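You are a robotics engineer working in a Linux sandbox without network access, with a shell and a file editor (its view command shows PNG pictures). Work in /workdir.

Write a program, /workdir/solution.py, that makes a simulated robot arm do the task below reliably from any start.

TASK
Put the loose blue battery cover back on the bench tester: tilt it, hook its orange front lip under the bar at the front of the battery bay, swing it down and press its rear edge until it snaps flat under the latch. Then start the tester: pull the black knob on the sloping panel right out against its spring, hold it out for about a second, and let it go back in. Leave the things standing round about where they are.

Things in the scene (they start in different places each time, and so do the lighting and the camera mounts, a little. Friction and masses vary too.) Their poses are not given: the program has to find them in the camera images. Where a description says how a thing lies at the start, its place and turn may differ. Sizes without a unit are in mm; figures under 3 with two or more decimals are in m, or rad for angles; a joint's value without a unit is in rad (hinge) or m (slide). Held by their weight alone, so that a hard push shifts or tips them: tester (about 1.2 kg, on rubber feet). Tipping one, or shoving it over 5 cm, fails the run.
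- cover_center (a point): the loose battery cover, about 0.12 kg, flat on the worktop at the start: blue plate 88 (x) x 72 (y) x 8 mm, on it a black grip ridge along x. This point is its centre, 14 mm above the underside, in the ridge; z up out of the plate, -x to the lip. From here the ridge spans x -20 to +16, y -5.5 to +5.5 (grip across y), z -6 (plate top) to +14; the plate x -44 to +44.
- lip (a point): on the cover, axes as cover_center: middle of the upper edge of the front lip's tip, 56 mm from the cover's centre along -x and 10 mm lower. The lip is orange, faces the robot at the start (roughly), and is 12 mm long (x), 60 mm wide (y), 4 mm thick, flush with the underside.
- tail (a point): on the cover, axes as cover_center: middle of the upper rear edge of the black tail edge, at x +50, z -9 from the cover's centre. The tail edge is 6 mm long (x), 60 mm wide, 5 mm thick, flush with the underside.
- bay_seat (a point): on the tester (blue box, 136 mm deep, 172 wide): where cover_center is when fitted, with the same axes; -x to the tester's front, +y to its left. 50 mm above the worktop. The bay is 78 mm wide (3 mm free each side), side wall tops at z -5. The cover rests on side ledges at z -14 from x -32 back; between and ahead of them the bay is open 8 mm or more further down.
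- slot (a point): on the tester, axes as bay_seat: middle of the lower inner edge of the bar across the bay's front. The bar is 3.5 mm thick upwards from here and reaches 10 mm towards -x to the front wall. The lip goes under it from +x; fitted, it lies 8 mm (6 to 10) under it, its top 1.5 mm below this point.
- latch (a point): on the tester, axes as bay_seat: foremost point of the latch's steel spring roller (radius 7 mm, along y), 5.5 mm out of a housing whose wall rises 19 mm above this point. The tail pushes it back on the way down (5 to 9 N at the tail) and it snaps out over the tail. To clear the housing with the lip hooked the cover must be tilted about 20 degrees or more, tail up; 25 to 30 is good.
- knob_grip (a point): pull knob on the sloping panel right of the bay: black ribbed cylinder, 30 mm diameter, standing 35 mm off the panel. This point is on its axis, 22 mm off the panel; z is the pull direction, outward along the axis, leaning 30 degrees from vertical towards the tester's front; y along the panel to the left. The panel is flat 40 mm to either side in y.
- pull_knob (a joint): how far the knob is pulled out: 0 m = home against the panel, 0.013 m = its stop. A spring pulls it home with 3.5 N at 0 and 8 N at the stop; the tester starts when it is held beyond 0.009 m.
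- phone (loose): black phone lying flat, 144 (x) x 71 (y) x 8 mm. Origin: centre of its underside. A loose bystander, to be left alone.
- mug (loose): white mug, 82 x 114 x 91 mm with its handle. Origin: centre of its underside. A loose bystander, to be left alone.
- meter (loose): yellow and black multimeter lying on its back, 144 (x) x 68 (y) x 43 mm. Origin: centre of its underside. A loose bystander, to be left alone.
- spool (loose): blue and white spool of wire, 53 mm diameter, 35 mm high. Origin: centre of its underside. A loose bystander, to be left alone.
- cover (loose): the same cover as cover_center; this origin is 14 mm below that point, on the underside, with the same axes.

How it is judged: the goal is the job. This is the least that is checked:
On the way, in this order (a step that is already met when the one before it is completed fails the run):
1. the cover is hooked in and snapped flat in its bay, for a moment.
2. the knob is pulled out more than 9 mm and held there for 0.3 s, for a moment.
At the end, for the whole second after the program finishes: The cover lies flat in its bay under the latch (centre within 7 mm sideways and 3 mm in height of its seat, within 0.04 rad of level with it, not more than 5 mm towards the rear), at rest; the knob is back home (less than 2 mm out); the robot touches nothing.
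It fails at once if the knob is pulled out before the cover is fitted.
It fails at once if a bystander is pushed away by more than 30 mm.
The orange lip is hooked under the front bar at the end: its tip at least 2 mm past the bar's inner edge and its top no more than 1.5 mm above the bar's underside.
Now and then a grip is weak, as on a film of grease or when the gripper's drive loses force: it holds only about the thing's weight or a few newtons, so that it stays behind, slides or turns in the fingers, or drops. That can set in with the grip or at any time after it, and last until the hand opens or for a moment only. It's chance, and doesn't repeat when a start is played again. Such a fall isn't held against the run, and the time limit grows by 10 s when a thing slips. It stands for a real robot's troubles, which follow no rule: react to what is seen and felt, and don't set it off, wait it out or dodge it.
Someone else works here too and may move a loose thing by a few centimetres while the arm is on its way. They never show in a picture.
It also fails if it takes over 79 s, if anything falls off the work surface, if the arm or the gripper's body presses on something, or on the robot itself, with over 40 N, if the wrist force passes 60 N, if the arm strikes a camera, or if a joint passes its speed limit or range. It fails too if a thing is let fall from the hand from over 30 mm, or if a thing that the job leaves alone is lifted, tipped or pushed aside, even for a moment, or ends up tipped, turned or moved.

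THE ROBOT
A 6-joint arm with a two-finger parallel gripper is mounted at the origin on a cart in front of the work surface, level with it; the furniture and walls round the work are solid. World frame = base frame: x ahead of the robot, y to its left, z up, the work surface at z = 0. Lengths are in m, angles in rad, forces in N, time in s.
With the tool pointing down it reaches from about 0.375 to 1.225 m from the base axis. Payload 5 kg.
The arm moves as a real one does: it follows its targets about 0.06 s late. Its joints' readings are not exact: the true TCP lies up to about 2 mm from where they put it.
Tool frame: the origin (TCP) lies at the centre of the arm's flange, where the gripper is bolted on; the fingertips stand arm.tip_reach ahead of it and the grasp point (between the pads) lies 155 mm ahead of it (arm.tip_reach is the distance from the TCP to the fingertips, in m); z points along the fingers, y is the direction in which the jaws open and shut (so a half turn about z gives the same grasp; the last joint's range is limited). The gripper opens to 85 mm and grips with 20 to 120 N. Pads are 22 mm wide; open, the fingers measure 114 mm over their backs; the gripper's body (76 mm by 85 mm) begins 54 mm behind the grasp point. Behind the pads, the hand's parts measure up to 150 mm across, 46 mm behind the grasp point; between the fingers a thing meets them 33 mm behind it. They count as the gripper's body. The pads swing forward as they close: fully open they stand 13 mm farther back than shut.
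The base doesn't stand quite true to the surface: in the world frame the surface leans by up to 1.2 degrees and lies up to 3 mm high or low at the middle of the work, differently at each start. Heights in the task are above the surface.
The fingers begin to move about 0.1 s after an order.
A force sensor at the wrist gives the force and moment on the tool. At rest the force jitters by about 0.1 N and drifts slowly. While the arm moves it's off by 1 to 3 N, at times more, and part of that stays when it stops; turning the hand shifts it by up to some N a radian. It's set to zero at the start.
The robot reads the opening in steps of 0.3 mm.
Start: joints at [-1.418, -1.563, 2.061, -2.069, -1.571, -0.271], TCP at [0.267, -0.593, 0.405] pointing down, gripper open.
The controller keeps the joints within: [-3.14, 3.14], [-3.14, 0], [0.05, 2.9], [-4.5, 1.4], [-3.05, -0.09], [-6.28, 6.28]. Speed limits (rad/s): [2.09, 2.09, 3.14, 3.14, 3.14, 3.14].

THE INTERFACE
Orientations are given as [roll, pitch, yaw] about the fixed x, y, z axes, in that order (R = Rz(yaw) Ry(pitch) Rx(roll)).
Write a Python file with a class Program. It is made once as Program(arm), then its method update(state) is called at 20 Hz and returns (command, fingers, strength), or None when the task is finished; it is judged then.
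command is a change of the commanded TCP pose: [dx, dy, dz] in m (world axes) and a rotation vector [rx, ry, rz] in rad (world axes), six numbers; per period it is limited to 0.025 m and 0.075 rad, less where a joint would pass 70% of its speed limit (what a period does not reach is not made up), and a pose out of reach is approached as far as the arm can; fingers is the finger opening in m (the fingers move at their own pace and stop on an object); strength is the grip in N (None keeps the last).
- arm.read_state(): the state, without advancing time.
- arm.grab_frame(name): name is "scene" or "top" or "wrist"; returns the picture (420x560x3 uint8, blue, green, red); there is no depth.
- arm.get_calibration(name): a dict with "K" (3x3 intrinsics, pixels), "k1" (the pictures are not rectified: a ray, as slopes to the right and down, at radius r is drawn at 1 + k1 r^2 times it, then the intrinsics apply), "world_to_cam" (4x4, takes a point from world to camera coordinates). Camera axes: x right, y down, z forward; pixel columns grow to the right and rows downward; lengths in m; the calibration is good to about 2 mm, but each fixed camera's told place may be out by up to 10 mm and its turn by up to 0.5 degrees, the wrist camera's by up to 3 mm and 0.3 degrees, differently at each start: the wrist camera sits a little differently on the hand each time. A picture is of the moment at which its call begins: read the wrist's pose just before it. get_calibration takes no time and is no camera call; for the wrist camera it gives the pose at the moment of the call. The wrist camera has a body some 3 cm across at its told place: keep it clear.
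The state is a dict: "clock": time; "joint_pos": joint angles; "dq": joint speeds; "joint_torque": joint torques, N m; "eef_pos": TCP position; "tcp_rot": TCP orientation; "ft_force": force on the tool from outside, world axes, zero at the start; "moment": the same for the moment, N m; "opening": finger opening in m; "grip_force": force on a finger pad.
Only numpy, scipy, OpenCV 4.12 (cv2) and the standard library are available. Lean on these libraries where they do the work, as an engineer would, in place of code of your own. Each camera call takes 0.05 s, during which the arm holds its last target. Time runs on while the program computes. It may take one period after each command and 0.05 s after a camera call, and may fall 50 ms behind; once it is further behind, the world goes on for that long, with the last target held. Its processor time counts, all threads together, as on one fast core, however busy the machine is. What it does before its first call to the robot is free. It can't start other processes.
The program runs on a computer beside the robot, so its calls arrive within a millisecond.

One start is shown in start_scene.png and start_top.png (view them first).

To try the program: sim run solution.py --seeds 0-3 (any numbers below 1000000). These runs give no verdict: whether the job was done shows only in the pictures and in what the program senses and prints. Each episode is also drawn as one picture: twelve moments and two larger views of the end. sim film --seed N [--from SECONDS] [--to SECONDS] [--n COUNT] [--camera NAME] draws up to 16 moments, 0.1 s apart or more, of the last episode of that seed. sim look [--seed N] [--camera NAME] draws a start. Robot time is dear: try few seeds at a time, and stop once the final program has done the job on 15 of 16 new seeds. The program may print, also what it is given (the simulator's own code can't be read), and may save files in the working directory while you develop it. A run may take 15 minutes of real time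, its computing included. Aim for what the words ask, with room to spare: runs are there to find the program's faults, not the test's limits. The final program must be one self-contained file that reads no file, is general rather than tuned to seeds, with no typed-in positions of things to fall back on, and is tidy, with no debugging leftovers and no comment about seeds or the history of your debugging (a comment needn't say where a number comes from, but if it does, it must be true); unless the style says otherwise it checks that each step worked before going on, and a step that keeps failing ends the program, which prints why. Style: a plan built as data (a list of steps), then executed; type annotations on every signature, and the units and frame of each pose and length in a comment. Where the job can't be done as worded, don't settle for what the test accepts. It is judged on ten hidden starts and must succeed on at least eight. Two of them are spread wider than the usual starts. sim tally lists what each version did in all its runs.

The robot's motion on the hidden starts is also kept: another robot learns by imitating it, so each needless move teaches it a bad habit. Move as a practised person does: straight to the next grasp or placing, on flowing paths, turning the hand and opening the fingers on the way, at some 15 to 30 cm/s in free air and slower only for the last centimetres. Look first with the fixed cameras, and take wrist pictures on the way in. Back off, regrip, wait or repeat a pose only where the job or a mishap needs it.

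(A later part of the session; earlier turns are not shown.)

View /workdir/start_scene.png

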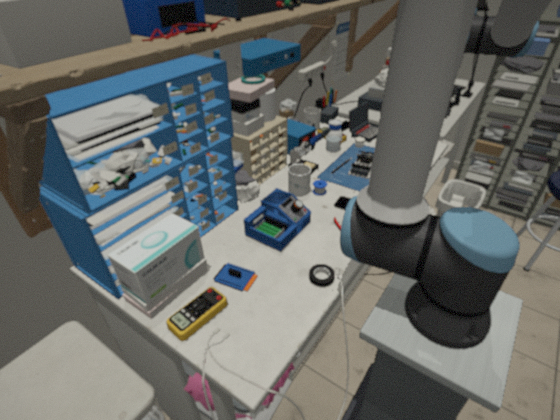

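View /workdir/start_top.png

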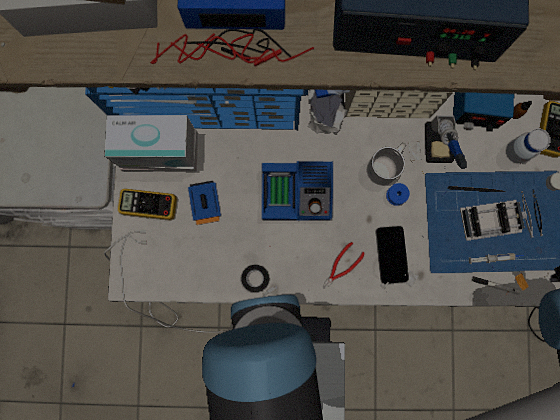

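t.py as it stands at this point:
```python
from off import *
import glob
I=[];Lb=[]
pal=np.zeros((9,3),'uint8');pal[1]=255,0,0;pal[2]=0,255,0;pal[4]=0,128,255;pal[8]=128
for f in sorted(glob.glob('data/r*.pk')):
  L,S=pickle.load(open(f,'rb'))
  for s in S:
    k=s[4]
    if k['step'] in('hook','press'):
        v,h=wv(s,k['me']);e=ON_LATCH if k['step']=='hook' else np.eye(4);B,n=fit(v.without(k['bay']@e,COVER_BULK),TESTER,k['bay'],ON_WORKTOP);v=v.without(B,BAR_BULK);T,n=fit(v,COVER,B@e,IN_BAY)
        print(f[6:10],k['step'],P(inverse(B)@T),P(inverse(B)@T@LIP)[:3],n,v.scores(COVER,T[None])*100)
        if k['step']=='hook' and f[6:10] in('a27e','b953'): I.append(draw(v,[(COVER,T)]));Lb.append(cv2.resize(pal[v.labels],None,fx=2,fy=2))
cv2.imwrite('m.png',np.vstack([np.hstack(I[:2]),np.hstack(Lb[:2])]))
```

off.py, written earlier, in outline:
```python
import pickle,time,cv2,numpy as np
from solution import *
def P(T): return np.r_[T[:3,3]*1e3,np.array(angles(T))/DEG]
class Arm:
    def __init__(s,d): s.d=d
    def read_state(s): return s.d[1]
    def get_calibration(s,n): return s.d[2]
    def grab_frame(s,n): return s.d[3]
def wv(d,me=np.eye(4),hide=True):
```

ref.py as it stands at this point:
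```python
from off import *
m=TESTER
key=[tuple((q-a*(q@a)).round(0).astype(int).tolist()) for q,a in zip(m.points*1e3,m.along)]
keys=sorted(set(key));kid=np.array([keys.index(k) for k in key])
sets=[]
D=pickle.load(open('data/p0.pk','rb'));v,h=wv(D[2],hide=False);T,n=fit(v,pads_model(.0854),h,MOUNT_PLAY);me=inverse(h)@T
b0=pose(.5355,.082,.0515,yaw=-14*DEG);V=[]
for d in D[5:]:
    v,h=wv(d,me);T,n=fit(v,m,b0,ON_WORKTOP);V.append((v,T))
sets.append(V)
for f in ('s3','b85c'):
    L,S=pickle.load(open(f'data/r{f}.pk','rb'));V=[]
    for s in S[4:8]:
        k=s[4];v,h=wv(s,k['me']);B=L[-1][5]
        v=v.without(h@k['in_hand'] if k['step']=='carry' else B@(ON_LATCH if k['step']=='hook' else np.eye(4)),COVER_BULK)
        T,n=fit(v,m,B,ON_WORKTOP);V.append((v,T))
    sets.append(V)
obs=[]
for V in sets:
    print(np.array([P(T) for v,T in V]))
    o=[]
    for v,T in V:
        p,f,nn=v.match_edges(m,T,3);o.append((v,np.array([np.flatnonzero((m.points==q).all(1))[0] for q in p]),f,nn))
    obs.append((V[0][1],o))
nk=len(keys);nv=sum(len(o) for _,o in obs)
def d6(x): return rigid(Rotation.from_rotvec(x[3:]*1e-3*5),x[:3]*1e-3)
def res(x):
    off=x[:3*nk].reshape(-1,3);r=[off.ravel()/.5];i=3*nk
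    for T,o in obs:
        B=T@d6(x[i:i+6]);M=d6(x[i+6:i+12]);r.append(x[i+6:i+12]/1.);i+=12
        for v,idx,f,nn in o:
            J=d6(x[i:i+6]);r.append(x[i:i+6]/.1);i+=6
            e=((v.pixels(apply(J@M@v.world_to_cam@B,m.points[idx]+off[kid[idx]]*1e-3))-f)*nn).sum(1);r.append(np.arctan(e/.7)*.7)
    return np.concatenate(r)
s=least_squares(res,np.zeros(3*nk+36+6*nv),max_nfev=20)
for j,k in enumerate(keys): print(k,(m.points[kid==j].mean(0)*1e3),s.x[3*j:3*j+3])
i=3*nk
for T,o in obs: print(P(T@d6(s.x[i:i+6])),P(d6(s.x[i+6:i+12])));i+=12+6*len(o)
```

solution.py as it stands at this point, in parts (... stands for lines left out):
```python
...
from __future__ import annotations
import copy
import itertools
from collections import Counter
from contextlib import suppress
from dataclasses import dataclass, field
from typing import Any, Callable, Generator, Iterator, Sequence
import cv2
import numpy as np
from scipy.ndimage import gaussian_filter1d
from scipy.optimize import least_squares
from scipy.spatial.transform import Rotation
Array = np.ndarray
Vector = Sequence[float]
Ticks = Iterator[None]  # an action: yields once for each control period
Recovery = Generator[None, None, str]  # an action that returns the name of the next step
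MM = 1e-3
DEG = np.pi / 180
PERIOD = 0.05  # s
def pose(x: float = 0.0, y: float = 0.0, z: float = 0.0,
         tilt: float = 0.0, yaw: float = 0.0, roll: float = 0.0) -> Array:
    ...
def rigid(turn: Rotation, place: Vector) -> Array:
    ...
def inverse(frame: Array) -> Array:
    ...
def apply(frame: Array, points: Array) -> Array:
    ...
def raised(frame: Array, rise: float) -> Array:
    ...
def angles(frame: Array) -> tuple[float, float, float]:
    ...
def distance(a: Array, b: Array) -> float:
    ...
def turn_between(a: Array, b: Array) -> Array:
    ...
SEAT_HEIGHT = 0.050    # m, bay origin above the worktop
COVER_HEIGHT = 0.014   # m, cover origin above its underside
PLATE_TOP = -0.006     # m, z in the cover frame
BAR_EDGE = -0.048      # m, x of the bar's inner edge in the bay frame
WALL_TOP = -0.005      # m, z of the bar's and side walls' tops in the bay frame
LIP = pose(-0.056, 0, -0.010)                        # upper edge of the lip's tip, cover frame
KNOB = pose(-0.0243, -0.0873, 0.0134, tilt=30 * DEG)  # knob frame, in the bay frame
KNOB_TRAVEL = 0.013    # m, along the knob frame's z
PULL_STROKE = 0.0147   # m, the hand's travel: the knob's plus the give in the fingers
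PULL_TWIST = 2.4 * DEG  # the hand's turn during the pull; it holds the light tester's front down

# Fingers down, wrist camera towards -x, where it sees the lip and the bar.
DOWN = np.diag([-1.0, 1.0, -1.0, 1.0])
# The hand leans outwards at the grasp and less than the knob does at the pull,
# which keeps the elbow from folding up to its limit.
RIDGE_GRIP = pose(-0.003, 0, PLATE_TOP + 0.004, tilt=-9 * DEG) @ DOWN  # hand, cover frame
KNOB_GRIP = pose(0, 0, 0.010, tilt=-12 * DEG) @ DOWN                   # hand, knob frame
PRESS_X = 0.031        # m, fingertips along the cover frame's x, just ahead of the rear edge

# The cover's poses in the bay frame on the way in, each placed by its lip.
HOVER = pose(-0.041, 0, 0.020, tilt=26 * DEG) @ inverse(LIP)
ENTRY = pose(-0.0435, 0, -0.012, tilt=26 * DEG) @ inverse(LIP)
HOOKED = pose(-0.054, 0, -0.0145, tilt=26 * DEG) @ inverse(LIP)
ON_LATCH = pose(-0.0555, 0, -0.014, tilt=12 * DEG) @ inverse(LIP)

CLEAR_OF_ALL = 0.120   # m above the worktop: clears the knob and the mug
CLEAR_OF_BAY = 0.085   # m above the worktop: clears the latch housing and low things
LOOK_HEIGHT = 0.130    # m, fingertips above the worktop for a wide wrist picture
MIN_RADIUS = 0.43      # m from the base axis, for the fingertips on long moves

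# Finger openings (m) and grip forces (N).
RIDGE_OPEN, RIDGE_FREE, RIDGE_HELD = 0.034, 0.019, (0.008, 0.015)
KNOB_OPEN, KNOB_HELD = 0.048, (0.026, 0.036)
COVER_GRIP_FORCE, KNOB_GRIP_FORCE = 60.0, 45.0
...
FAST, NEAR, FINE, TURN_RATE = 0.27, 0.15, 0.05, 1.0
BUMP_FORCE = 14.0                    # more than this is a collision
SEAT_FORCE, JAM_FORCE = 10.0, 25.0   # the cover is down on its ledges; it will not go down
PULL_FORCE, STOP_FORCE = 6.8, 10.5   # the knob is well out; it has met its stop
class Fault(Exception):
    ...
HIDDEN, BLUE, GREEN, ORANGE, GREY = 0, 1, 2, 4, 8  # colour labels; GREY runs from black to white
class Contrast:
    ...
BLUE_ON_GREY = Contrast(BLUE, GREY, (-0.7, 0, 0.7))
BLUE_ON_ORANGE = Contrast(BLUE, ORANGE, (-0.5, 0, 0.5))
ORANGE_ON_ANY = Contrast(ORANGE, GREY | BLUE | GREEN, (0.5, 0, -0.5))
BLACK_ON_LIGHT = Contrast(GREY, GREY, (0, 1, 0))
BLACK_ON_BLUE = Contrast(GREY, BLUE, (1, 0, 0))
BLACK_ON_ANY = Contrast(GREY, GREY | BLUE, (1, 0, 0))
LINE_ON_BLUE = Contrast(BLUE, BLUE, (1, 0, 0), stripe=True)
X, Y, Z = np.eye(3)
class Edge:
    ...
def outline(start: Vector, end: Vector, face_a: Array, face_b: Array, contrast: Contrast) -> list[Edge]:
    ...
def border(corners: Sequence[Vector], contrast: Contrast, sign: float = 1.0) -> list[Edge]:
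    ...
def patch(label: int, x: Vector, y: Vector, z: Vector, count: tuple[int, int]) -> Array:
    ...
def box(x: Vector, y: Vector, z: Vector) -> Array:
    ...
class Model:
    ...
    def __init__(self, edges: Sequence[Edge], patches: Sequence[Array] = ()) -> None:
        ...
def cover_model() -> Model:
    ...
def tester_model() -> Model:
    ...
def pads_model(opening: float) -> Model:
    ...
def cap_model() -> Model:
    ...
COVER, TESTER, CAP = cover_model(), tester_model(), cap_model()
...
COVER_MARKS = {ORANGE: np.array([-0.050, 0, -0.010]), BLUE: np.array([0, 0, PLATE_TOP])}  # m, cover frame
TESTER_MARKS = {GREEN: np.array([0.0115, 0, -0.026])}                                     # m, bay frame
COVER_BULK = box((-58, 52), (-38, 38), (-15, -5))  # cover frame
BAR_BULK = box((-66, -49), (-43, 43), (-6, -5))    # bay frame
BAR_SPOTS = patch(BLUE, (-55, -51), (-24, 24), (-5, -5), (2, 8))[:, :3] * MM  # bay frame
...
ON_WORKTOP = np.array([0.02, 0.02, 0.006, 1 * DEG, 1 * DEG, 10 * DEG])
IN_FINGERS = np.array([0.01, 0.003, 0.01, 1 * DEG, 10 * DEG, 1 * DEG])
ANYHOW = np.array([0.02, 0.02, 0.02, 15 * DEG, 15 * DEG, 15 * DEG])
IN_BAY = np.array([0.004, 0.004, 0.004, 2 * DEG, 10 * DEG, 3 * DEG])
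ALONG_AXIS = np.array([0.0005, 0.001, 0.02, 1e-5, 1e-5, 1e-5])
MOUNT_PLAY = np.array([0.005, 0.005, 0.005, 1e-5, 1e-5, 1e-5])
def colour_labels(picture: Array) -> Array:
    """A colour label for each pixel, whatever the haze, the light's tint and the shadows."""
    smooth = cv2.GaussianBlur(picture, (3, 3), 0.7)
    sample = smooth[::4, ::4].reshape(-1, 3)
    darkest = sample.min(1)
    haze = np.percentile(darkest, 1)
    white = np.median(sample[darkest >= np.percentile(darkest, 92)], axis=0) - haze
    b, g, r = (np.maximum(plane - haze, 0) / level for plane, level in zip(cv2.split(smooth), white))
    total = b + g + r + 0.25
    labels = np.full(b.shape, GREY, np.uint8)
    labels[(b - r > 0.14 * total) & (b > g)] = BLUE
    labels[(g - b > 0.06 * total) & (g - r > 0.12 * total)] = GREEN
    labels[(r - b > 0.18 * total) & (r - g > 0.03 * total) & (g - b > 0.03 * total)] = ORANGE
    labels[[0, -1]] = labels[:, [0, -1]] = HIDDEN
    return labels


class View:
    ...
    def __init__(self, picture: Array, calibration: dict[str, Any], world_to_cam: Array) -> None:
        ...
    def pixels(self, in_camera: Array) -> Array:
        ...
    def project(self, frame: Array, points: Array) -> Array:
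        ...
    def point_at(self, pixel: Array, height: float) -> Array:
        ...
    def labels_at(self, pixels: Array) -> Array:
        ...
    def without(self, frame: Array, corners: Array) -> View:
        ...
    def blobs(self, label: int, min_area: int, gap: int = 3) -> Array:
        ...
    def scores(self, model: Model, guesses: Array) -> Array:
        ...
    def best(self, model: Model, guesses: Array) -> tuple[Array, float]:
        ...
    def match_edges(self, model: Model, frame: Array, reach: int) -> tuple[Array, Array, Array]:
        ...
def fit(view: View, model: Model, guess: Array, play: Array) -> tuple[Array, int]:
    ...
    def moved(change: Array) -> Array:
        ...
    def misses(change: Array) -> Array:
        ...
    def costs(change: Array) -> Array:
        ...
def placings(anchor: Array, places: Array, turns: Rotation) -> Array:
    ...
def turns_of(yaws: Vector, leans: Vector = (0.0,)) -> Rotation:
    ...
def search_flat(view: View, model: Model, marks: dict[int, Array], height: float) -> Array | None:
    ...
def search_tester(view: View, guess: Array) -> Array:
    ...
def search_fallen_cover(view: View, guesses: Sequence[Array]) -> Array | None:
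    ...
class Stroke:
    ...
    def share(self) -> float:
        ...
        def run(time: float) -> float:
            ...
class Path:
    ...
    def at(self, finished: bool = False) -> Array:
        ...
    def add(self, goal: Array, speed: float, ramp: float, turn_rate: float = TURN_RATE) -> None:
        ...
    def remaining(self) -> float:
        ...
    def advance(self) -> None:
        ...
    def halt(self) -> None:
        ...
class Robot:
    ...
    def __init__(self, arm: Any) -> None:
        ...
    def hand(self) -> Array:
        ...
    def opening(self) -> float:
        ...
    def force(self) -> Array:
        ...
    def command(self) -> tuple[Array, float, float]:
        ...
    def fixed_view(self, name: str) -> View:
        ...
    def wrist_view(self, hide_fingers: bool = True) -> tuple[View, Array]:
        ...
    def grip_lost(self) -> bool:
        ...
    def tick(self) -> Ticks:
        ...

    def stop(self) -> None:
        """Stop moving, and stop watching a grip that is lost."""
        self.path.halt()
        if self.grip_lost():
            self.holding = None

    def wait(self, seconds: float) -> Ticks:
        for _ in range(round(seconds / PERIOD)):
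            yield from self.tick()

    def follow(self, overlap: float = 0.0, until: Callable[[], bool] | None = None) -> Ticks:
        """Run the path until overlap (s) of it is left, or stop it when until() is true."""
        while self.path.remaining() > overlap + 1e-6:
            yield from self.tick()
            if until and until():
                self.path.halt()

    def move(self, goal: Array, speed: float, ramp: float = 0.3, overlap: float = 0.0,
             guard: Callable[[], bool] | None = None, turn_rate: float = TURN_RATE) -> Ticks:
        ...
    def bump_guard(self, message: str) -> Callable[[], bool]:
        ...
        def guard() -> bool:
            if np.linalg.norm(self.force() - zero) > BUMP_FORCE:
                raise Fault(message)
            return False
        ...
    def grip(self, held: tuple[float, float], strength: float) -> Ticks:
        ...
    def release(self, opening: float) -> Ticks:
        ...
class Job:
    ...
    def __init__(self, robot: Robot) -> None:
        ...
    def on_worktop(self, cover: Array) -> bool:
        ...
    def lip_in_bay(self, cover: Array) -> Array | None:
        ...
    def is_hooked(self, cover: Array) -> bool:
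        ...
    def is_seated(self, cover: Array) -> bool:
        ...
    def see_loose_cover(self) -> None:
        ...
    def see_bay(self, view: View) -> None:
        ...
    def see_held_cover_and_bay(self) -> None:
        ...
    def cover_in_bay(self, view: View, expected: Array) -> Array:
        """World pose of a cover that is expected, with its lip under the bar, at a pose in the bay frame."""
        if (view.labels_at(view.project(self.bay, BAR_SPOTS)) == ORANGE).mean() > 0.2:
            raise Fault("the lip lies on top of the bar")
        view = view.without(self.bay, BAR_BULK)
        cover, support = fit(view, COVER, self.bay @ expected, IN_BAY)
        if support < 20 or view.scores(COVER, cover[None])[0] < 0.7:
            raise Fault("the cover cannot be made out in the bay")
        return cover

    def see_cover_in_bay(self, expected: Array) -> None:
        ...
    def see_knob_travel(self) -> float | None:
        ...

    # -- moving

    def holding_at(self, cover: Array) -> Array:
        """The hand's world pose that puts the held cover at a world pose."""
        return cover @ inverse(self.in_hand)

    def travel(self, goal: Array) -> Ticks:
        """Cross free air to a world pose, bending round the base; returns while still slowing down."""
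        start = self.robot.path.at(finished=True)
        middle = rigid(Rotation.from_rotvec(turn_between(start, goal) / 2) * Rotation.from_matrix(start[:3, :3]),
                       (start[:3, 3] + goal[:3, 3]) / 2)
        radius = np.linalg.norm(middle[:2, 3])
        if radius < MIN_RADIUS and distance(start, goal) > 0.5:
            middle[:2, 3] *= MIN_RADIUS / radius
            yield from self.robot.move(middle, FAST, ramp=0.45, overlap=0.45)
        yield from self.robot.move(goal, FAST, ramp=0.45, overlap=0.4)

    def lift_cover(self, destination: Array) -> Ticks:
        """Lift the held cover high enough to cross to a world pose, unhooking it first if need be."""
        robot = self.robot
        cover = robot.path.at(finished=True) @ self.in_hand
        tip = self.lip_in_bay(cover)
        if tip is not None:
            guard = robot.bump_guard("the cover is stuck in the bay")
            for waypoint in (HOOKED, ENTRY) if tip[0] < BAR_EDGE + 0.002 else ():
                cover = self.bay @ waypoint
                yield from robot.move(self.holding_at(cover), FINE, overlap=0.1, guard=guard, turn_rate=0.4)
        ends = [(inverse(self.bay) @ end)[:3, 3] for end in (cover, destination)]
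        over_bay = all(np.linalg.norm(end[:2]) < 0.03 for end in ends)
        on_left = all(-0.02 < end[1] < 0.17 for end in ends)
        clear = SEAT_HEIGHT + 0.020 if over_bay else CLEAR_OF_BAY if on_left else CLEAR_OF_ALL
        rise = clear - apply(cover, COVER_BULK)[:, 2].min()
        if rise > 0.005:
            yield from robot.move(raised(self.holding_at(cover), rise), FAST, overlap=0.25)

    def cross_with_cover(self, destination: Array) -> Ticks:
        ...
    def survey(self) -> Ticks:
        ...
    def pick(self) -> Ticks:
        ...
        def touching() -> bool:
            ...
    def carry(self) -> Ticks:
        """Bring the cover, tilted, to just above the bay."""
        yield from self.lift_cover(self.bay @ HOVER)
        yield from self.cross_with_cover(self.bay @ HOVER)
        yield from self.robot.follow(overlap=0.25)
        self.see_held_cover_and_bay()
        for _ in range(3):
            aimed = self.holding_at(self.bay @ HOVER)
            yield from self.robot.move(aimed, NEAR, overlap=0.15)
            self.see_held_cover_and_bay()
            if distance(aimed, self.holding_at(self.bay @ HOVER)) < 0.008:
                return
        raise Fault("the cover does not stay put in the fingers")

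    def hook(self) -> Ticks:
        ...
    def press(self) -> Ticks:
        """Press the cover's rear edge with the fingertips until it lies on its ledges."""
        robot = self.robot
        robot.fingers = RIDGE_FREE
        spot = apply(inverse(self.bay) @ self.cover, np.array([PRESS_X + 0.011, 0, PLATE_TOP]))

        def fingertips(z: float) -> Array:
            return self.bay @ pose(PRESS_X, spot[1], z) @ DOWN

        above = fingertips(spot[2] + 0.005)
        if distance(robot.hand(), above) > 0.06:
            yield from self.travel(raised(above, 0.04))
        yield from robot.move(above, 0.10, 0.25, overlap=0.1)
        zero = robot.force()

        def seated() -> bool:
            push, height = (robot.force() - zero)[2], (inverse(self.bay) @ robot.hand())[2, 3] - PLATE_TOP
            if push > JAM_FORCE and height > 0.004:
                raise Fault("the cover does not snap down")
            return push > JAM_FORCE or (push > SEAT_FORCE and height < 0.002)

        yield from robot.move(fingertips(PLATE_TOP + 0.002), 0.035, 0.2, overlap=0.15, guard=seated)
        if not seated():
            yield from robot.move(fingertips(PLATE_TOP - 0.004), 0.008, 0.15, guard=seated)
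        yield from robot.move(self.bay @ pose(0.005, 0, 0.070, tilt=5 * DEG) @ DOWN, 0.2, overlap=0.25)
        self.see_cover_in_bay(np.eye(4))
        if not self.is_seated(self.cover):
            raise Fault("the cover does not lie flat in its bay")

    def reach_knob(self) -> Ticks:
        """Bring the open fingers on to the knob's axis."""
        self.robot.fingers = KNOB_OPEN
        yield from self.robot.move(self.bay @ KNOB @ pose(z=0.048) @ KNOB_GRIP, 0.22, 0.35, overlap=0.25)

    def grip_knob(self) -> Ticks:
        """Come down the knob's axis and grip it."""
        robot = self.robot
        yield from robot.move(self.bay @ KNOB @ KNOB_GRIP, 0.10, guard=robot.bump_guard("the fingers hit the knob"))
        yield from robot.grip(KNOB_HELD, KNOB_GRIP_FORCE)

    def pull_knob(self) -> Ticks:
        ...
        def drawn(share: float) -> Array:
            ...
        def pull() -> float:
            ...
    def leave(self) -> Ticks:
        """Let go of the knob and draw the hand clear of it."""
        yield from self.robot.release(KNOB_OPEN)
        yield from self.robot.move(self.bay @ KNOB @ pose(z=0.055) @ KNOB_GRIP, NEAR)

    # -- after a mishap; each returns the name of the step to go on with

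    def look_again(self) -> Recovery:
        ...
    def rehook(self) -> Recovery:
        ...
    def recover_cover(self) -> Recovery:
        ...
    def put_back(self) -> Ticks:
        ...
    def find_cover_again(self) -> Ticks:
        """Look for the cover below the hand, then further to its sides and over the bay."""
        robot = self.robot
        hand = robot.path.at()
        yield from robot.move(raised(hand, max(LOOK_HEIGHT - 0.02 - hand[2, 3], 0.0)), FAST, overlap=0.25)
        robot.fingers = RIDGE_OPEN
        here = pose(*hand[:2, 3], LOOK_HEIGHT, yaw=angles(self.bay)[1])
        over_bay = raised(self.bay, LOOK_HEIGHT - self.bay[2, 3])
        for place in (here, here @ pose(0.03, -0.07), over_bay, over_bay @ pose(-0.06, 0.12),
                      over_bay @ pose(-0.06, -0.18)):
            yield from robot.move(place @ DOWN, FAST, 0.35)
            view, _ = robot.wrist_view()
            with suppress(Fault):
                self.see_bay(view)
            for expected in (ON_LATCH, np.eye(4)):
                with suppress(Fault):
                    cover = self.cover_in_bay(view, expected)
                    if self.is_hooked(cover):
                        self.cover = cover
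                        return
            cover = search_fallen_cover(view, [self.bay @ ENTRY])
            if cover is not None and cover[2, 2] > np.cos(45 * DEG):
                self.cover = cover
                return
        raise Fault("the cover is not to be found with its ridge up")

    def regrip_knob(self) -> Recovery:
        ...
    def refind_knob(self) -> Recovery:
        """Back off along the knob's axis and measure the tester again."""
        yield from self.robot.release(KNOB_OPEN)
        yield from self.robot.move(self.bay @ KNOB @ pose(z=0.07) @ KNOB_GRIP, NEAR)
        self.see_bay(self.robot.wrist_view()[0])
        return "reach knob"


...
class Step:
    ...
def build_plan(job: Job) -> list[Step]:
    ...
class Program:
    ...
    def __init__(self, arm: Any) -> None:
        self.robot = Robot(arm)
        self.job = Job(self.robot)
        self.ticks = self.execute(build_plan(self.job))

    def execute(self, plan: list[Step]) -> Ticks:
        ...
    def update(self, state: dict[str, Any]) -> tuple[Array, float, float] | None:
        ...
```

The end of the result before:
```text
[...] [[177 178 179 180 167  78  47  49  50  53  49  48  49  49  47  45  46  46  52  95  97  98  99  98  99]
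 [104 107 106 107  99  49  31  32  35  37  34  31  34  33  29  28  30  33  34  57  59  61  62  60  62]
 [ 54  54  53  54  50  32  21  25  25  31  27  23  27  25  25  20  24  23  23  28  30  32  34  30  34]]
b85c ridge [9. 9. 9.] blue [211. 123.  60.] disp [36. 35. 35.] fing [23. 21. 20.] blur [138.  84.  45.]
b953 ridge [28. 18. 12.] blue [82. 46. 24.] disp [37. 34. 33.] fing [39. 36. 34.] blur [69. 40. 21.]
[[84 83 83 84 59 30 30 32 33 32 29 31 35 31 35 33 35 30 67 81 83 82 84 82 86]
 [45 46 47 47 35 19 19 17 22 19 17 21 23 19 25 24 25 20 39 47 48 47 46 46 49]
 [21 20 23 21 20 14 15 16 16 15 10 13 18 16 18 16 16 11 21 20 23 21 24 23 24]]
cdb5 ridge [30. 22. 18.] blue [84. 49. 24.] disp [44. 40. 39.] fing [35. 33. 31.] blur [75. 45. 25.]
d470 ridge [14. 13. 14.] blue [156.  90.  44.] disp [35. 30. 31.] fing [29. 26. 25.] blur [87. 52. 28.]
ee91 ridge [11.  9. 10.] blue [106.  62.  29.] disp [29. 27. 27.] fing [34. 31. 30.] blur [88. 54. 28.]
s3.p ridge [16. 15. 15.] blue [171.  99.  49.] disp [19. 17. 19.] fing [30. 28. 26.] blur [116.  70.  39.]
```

```bash
cd /workdir; python3 - <<'E'
s=open('solution.py').read()
def R(a,b):
    global s
    assert s.count(a)==1,a
    s=s.replace(a,b)
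R('''    labels = np.full(b.shape, GREY, np.uint8)
    labels[(b - r > 0.14 * total)''','''    glare = 0.22 * np.maximum(cv2.blur(b - r, (61, 61)), 0)  # blue that a smeared lens spreads over black
    labels = np.full(b.shape, GREY, np.uint8)
    labels[(b - r - glare > 0.14 * total)''')
R("labels[(r - b > 0.18 * total)","labels[(r - b > 0.16 * total)")
R("if support < 20 or view.scores(COVER, cover[None])[0] < 0.7:","if support < 14 or view.scores(COVER, cover[None])[0] < 0.7:")
open('solution.py','w').write(s)
E
python3 t.py; cp m.png z.png; python3 off.py | head -30 | cut -c1-130
```

```text
2546 hook [-2.73  0.18  6.1  11.14 -0.05 -1.3 ] [-55.74  -0.   -14.52] 50 [95.68]
2546 press [-1.48  0.43  0.21  0.67  0.   -1.39] [-57.36   0.18 -10.44] 97 [100.]
a0bc hook [-3.66  0.09  9.94 19.06 -0.05 -0.52] [-53.32   0.04 -17.8 ] 49 [62.5]
a0bc hook [-3.55 -0.31  6.49 11.78 -0.23 -1.36] [-56.34  -0.34 -14.73] 54 [95.68]
a0bc press [-1.53 -0.41  0.1   0.78 -0.13 -0.9 ] [-57.39  -0.45 -10.66] 113 [100.]
a27e hook [-2.65 -0.14  6.79 13.17 -0.26 -1.23] [-54.9   -0.12 -15.7 ] 33 [85.29]
a27e hook [-4.13 -0.08  4.45 10.15 -0.18 -0.71] [-57.5   -0.03 -15.26] 79 [100.]
a27e press [-1.77  0.05 -0.06  0.62 -0.09 -1.11] [-57.66  -0.06 -10.67] 98 [100.]
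b85c hook [-3.16 -0.48  6.44 11.45 -0.51 -1.32] [-56.06  -0.24 -14.47] 53 [92.59]
b85c press [-1.45 -0.66 -0.09  0.42 -0.11 -0.49] [-57.38  -0.64 -10.5 ] 118 [100.]
b953 hook [-3.43 -0.33  6.19 11.42 -0.03 -1.57] [-56.35  -0.58 -14.69] 59 [98.77]
b953 press [-1.36 -0.46 -0.15  0.78 -0.11 -0.92] [-57.22  -0.51 -10.9 ] 122 [100.]
cdb5 hook [-3.73  0.02  6.54 12.01 -0.14 -1.62] [-56.42  -0.13 -14.89] 47 [98.77]
cdb5 press [-1.49 -0.08 -0.11  0.79 -0.01 -0.38] [-57.34  -0.14 -10.89] 98 [100.]
d470 hook [-3.81 -0.15  6.91 11.83 -0.03 -1.82] [-56.57  -0.43 -14.36] 51 [92.59]
d470 press [-1.52 -0.35 -0.14  0.71 -0.14 -0.39] [-57.39  -0.28 -10.83] 99 [100.]
ee91 hook [-3.83  0.01  6.44 11.77 -0.13 -1.65] [-56.61  -0.16 -14.77] 54 [95.68]
ee91 press [-1.55  0.03  0.05  0.65 -0.12 -1.46] [-57.43  -0.1  -10.58] 95 [100.]
s3.p hook [-3.43 -0.31  6.56 12.39 -0.46 -1.54] [-55.98  -0.16 -15.23] 56 [95.68]
s3.p press [-1.39 -0.36 -0.11  0.56 -0.01 -0.09] [-57.29  -0.36 -10.66] 111 [100.]
0 (array([541.67,  83.2 , -15.  ]), array([0.99])) (array([ 423.12, -243.52,   -6.  ]), array([0.98])) 0.031
1 (array([533.42,   7.94,  12.  ]), array([0.97])) (array([ 487.67, -205.75,   15.  ]), array([0.99])) 0.026
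2 (array([545.15,  61.91, -12.  ]), array([0.94])) (array([ 502.03, -262.48,   -3.  ]), array([1.])) 0.023
3 (array([521.19,  46.25,   6.  ]), array([0.98])) (array([ 433.53, -180.87,   42.  ]), array([1.])) 0.02
4 (array([535.04,  68.6 , -12.  ]), array([0.99])) (array([ 521.49, -152.16,   -6.  ]), array([0.96])) 0.022
5 (array([496.92, -20.7 ,  -6.  ]), array([0.94])) (array([452.79, 207.75, -45.  ]), array([1.])) 0.022
6 (array([576.61, -19.55,  -6.  ]), array([0.95])) (array([541.68, 183.54, -30.  ]), array([0.98])) 0.022
7 (array([594.87,  22.61,  -6.  ]), array([0.97])) (array([ 441.29, -153.24,   36.  ]), array([1.])) 0.019
8 (array([528.79,  53.51,   9.  ]), array([0.97])) (array([534.36, 190.42, -27.  ]), array([1.])) 0.023
9 (array([494.  ,  35.61, -12.  ]), array([0.98])) (array([406.25, 269.5 ,  18.  ]), array([1.])) 0.022
10 (array([526.03,  12.32,  -9.  ]), array([0.98])) (array([ 498.17, -197.39,   33.  ]), array([0.99])) 0.023
11 (array([513.09, 135.92, -15.  ]), array([0.98])) (array([391.77, 254.86, -39.  ]), array([0.95])) 0.02
12 (array([473.9 , -63.05, -12.  ]), array([0.94])) (array([413.48, 269.91, -21.  ]), array([1.])) 0.023
13 (array([527.81,  98.95,  -6.  ]), array([1.])) (array([ 510.49, -234.48,   -6.  ]), array([0.99])) 0.024
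14 (array([515.14,  53.41,  12.  ]), array([0.99])) (array([399.37, 257.07,  -3.  ]), array([0.99])) 0.024
15 (array([528.73,  27.96, -12.  ]), array([0.98])) (array([493.9 , 166.54,  -6.  ]), array([1.])) 0.02
16 (array([554.21, 143.26,  -6.  ]), array([0.95])) (array([ 461.94, -129.47,   45.  ]), array([0.98])) 0.022
17 (array([543.54,  60.4 ,  -3.  ]), array([0.98])) (array([436.86, 273.68,  18.  ]), array([0.98])) 0.023
18 (array([502.2 ,  15.96, -12.  ]), array([0.95])) (array([404.8 , 271.18,  15.  ]), array([1.])) 0.022
19 (array([526.38,  24.55, -12.  ]), array([0.94])) (array([425.15, 290.33,   3.  ]), array([0.99])) 0.02
20 (array([484.19,  68.12,   0.  ]), array([0.99])) (array([429.65, 299.36,  12.  ]), array([0.99])) 0.022
21 (array([511.37, -30.62, -12.  ]), array([0.95])) (array([406.17, 277.61,  -9.  ]), array([1.])) 0.024
22 (array([464.69,  19.04,   3.  ]), array([0.98])) (array([424.68, 297.23,   3.  ]), array([1.])) 0.027
23 (array([588.37,  31.29, -15.  ]), array([0.94])) (array([ 471.65, -193.1 ,  -30.  ]), array([1.])) 0.024
24 (array([499.86,  82.74,   0.  ]), array([1.])) (array([ 449.55, -253.42,  -21.  ]), array([0.98])) 0.022
25 (array([509.91,  95.48,  -6.  ]), array([0.98])) (array([ 426.22, -189.08,   27.  ]), array([0.96])) 0.022
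26 (array([575.43, 142.75,   3.  ]), array([0.99])) (array([ 470.16, -167.12,    0.  ]), array([1.])) 0.021
27 (array([607.33, 111.14,  -9.  ]), array([0.94])) (array([ 429.4 , -183.72,    6.  ]), array([0.99])) 0.024
28 (array([571.29,  95.67, -12.  ]), array([0.99])) (array([ 528.14, -154.73,   36.  ]), array([1.])) 0.023
29 (array([486.97, -64.1 , -12.  ]), array([0.98])) (array([414.86, 252.67, -33.  ]), array([1.])) 0.023
```

```bash
cd /workdir; python3 - <<'E'
s=open('solution.py').read()
def R(a,b):
    global s
    assert s.count(a)==1,a
    s=s.replace(a,b)
R('''            if until and until():
                self.path.halt()
''','''            if until and until():
                self.hold_here()
''')
R('''BUMP_FORCE:
                raise Fault''','''BUMP_FORCE:
                self.hold_here()
                raise Fault''')
R('''    def wait(self, seconds''','''    def hold_here(self) -> None:
        """Stop at a contact: take back the lead that the command has over the hand."""
        self.path = Path(self.hand())

    def wait(self, seconds''')
R('''                raise Fault("the cover does not snap down")''','''                robot.hold_here()
                raise Fault("the cover does not snap down")''')
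R("LOOK_HEIGHT = 0.130 ","LOOK_HEIGHT = 0.150 ")
R("robot.move(place @ DOWN, FAST, 0.35)","robot.move(place @ pose(-0.015, tilt=6 * DEG) @ DOWN, FAST, 0.35)")
R('''KNOB @ pose(z=0.055) @ KNOB_GRIP, NEAR)
''','''KNOB @ pose(z=0.055) @ KNOB_GRIP, NEAR)
        travel = self.see_knob_travel()
        if travel is not None and travel > 0.003:
            raise Fault("the knob has not gone back in")
''')
R("        self.robot = Robot(arm)\n","        cv2.setNumThreads(1)\n        self.robot = Robot(arm)\n")
open('solution.py','w').write(s)
E
cat > plot.py <<'E'
import sys
from off import *
im=np.full((300*len(sys.argv[1:]),1600,3),255,'uint8')
for j,f in enumerate(sys.argv[1:]):
    L,S=pickle.load(open(f'data/r{f}.pk','rb'))
    t=np.array([l[1]['clock'] for l in L]);p=np.array([l[3][:3,3] for l in L]);ok=np.r_[True,np.diff(t)>0];t,p=t[ok],p[ok];v=np.linalg.norm(np.diff(p,axis=0),axis=1)/np.diff(t)
    y=300*j+290
    for g in(.1,.2,.3): cv2.line(im,(0,int(y-g*800)),(1600,int(y-g*800)),(210,)*3)
    cv2.polylines(im,[np.c_[t[1:]*85,y-v*800].astype('int32')],0,(0,0,0));cv2.polylines(im,[np.c_[t*85,y-p[:,2]*800].astype('int32')],0,(255,0,0))
    for s in S: cv2.circle(im,(int(s[1]['clock']*85),y),3,(0,0,255),-1)
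    print(np.max([l[1]['joint_pos'] for l in L],0)*100,np.min([l[1]['joint_pos'] for l in L],0)*100)
cv2.imwrite('m.png',im)
E
python3 plot.py ee91 cdb5 2546
```

View /workdir/m.png

```text
[  16.18 -152.12  276.57 -200.66 -132.62  364.08] [-141.8  -205.66  206.12 -286.77 -165.31  -27.1 ]
[ -16.43 -140.46  273.67 -206.88 -146.79  310.29] [-141.8  -197.6   206.12 -289.67 -168.35  -27.1 ]
[  12.74 -145.06  272.08 -198.75 -147.23  388.89] [-141.8  -195.29  206.12 -295.13 -168.14  -27.1 ]
```

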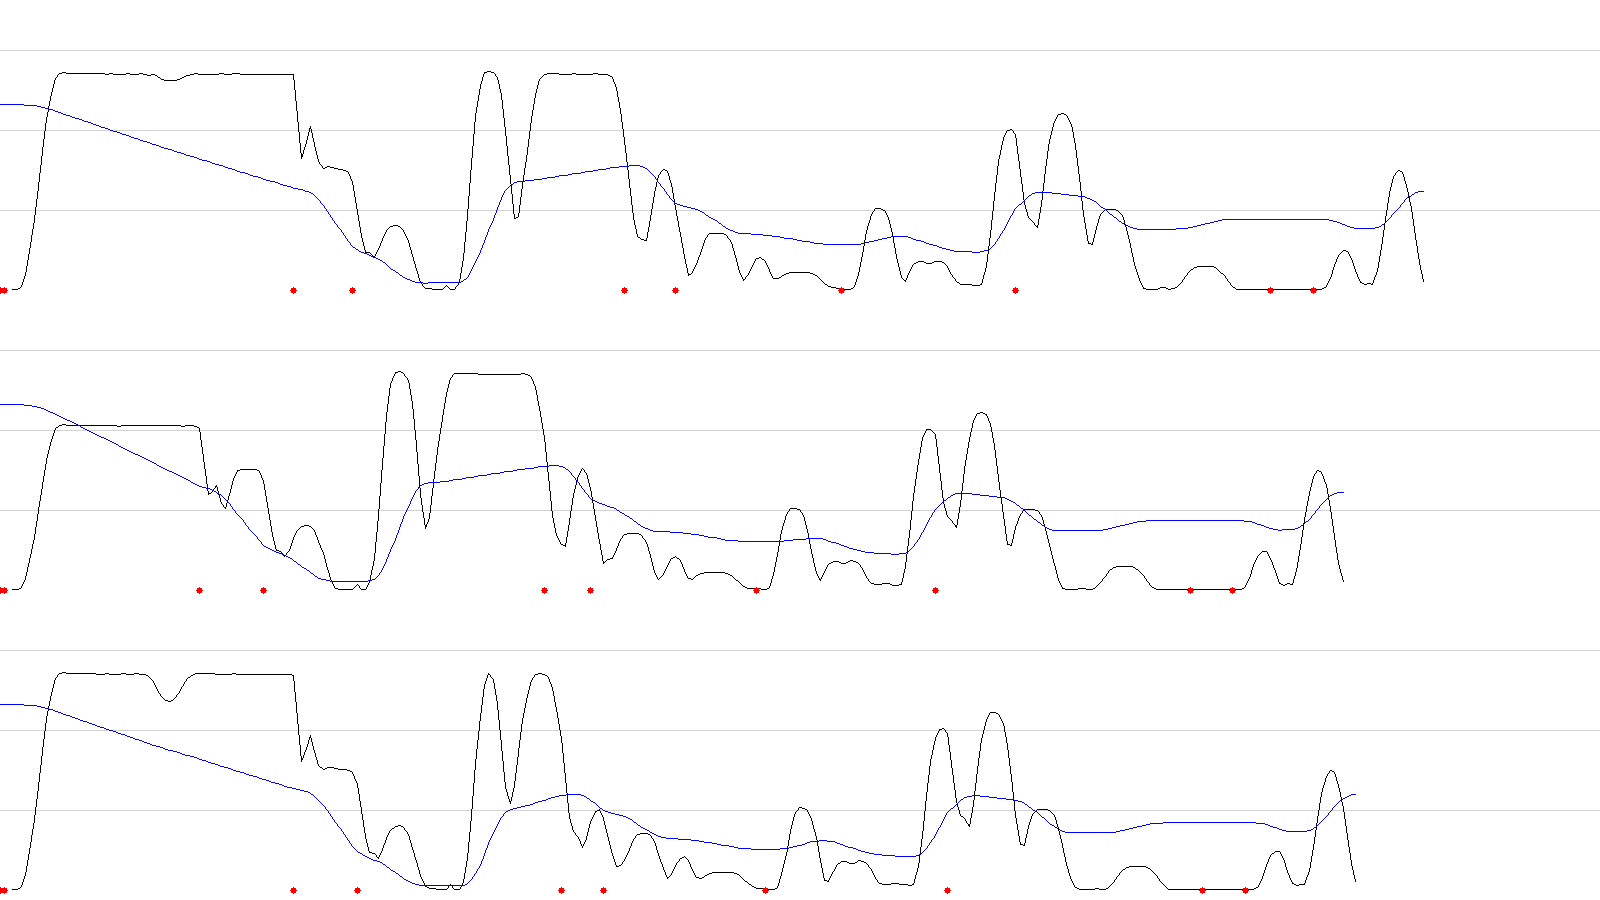

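```bash
cd /workdir; python3 - <<'E'
s=open('solution.py').read()
def R(a,b):
    global s
    assert s.count(a)==1,a
    s=s.replace(a,b)
R("rise), FAST, overlap=0.25)","rise), FAST, ramp=0.35, overlap=0.4)")
R("ramp=0.45, overlap=0.4)\n\n    def lift","ramp=0.45, overlap=0.3)\n\n    def lift")
R("        yield from self.robot.follow(overlap=0.25)\n","")
R("tilt=5 * DEG) @ DOWN, 0.2, overlap=0.25)","tilt=5 * DEG) @ DOWN, 0.2, overlap=0.3)")
R('''# The hand leans outwards at the grasp and less than the knob does at the pull,
# which keeps the elbow from folding up to its limit.
''','''# The hand leans outwards at the grasp, so that tilting the cover does not fold the elbow to its limit.
''')
R("KNOB_GRIP = pose(0, 0, 0.010, tilt=-12 * DEG) @ DOWN                   # hand, knob frame\n","")
R("self.bay @ KNOB @ pose(z=0.048) @ KNOB_GRIP, 0.22, 0.35, overlap=0.25","self.at_knob(0.048), 0.22, 0.35, overlap=0.3")
R("self.bay @ KNOB @ KNOB_GRIP","self.at_knob(0.0)")
R("self.bay @ KNOB @ pose(z=0.055) @ KNOB_GRIP","self.at_knob(0.055)")
R("self.bay @ KNOB @ pose(z=0.07) @ KNOB_GRIP","self.at_knob(0.07)")
R('''    def travel(self''','''    def at_knob(self, back: float) -> Array:
        """The hand's world pose, back (m) out from its grip on the knob; more upright near the base."""
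        knob = self.bay @ KNOB
        upright = np.interp(np.linalg.norm(knob[:2, 3]), (0.39, 0.45), (24 * DEG, 12 * DEG))
        return knob @ pose(z=0.010 + back, tilt=-upright) @ DOWN

    def travel(self''')
open('solution.py','w').write(s)
E
run(){ (cat solution.py harness.txt inject.txt; echo "MODES=$2") > dev.py; sim run dev.py --seeds $1; }
run 22 "['edge']"; run 23 "['table']"; run 10 "['knob','entry']"
```

```text
seed 22: ran (22.74 s, 0.29 s of it while the program computed)
  peaks (forces smoothed over 0.04 s; joint_speed as a share of its limit): {'wrist_N': 16.24, 'joint_speed': 0.42}
  printed:
    mount [-1.   0.6  0.8] id d0fd cover [421.1 287.5  14.   -0.    3.    0. ] bay [465.8   6.1  50.   -0.    3.    0. ]
    3.70 loose_cove [423.4 290.8   9.3   0.8   4.6  -0.6] [40, 151] 0.042
    4.40 loose_cove [423.2 290.6  10.6   0.4   4.5  -0.4] [105] 0.042
    INJECT edge 7.15 [ -3.2  53.8 101.5]
    7.25 held_cover [-0.   0.1 -0.2 -1.5  0.  -0.3] [468.4   7.7  48.6  -0.7   4.   -1.2] [86, 274] 0.045
    carry: the grip was lost
    refound [ 7.4 -4.5 16.4 21.9 -4.  -4.8] cpu 0.3906485970000001
    9.69 loose_cove [476.    4.5  65.   22.    0.5  -6.1] [41, 46, 121] 0.026
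    10.14 loose_cove [476.3   4.1  64.1  23.    0.6  -3.1] [93] 0.030
    12.24 held_cover [ 0.3  0.2 -1.2 -2.1  0.1 -0.3] [468.2   8.1  48.9  -0.7   4.1  -1.1] [80, 245] 0.042
    12.74 held_cover [ 0.3  0.2 -1.1 -2.1  0.1 -0.4] [468.2   8.2  48.8  -0.8   4.1  -1. ] [74, 245] 0.047
    14.69 cover_in_b [-3.5 -0.2  6.3 11.2 -0.2 -1.6] [-56.5  -0.3 -14.4] [468.4   8.5  49.1  -0.7   4.2  -1. ] [169, 55] 0.047
    16.64 cover_in_b [-1.7 -0.3  0.   0.8 -0.2 -0.6] [-57.5  -0.2 -10.8] [468.4   8.4  49.2  -0.6   4.3  -1. ] [245, 102] 0.047
    19.59 knob_trave 0.013064535410053146 [117, 21, 21] 0.053
    20.09 knob_trave 0.013122108580473774 [117, 21, 21] 0.051
    21.39 knob_trave 0.0003414354051675117 [196, 40, 40] 0.058
    done: the cover is fitted and the knob was pulled
seed 22 drawn, picture: /workdir/pics/film_17_22.png
1 run
seed 23: ran (29.61 s, 0.56 s of it while the program computed)
  peaks (forces smoothed over 0.04 s; joint_speed as a share of its limit): {'wrist_N': 7.18, 'joint_speed': 0.4}; upsets: ['cover was moved 27 mm at 1.6 s']
  printed:
    mount [-0.6  0.5 -2.4] id 5ac3 cover [ 453.6 -238.4   14.    -0.   -30.     0. ] bay [568.5  -6.5  50.   -0.  -12.    0. ]
    2.85 loose_cove [ 476.7 -215.6   17.7    1.7  -28.3   -1.1] [40, 138] 0.032
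    3.55 loose_cove [ 476.  -215.9   19.     1.6  -28.4   -0.3] [107] 0.028
    INJECT table 5.5 [ -41.4 -190.5   87.9]
    carry: the grip was lost
    refound [ -20.8 -205.9  -21.9    0.7   16.1   34. ] cpu 0.28452771099999996
    8.21 loose_cove [ 505.  -195.9   35.8    0.3    4.6   31.9] [94, 110, 102] 0.027
    8.76 loose_cove [ 505.  -195.9   36.     0.3    4.7   32.7] [78] 0.026
    pick: the fingers closed to 0 mm
    refound [ -20.  -203.7  -24.2    0.9   15.6   33.3] cpu 0.197278289
    13.92 loose_cove [ 505.1 -195.9   35.9    0.3    4.6   32. ] [111, 111, 97] 0.025
    14.47 loose_cove [ 505.  -196.    36.     0.2    4.8   32.7] [78] 0.024
    pick: the fingers closed to 0 mm
    refound [ -19.8 -203.7  -24.2    0.8   15.7   33.5] cpu 0.208046089
    19.63 loose_cove [ 505.  -195.9   36.     0.3    4.6   31.7] [111, 111, 97] 0.025
    20.18 loose_cove [ 504.9 -195.9   36.1    0.4    4.6   32.2] [78] 0.031
    pick: the fingers closed to 0 mm
    refound [ -20.  -203.8  -24.     0.8   15.6   33.3] cpu 0.21618498699999988
    25.36 loose_cove [ 505.  -195.9   36.     0.4    4.6   31.9] [111, 111, 97] 0.028
    25.91 loose_cove [ 505.  -195.9   36.1    0.2    4.8   32.4] [78] 0.033
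    pick: the fingers closed to 0 mm
    giving up: 'pick' failed 4 times
seed 23 drawn, picture: /workdir/pics/film_18_23.png
1 run
seed 10: stopped at 3.28 s: the force at the wrist passed 60 N (3.28 s)
  peaks (forces smoothed over 0.04 s; joint_speed as a share of its limit): {'wrist_N': 63.7, 'joint_speed': 0.46}
  printed:
    mount [ 3.5  0.5 -8.6] id 90b5 cover [ 470.6 -232.6   14.    -0.    33.     0. ] bay [506.8 -21.1  50.   -0.   -9.    0. ]
    1.90 loose_cove [ 476.7 -239.     1.9    0.2   32.9   -0.4] [31, 126] 0.033
    2.65 loose_cove [ 476.4 -239.2    3.2    0.3   33.1   -0.2] [105] 0.040
    pick: the fingers hit the cover
seed 10 drawn, picture: /workdir/pics/film_19_10.png
1 run
```

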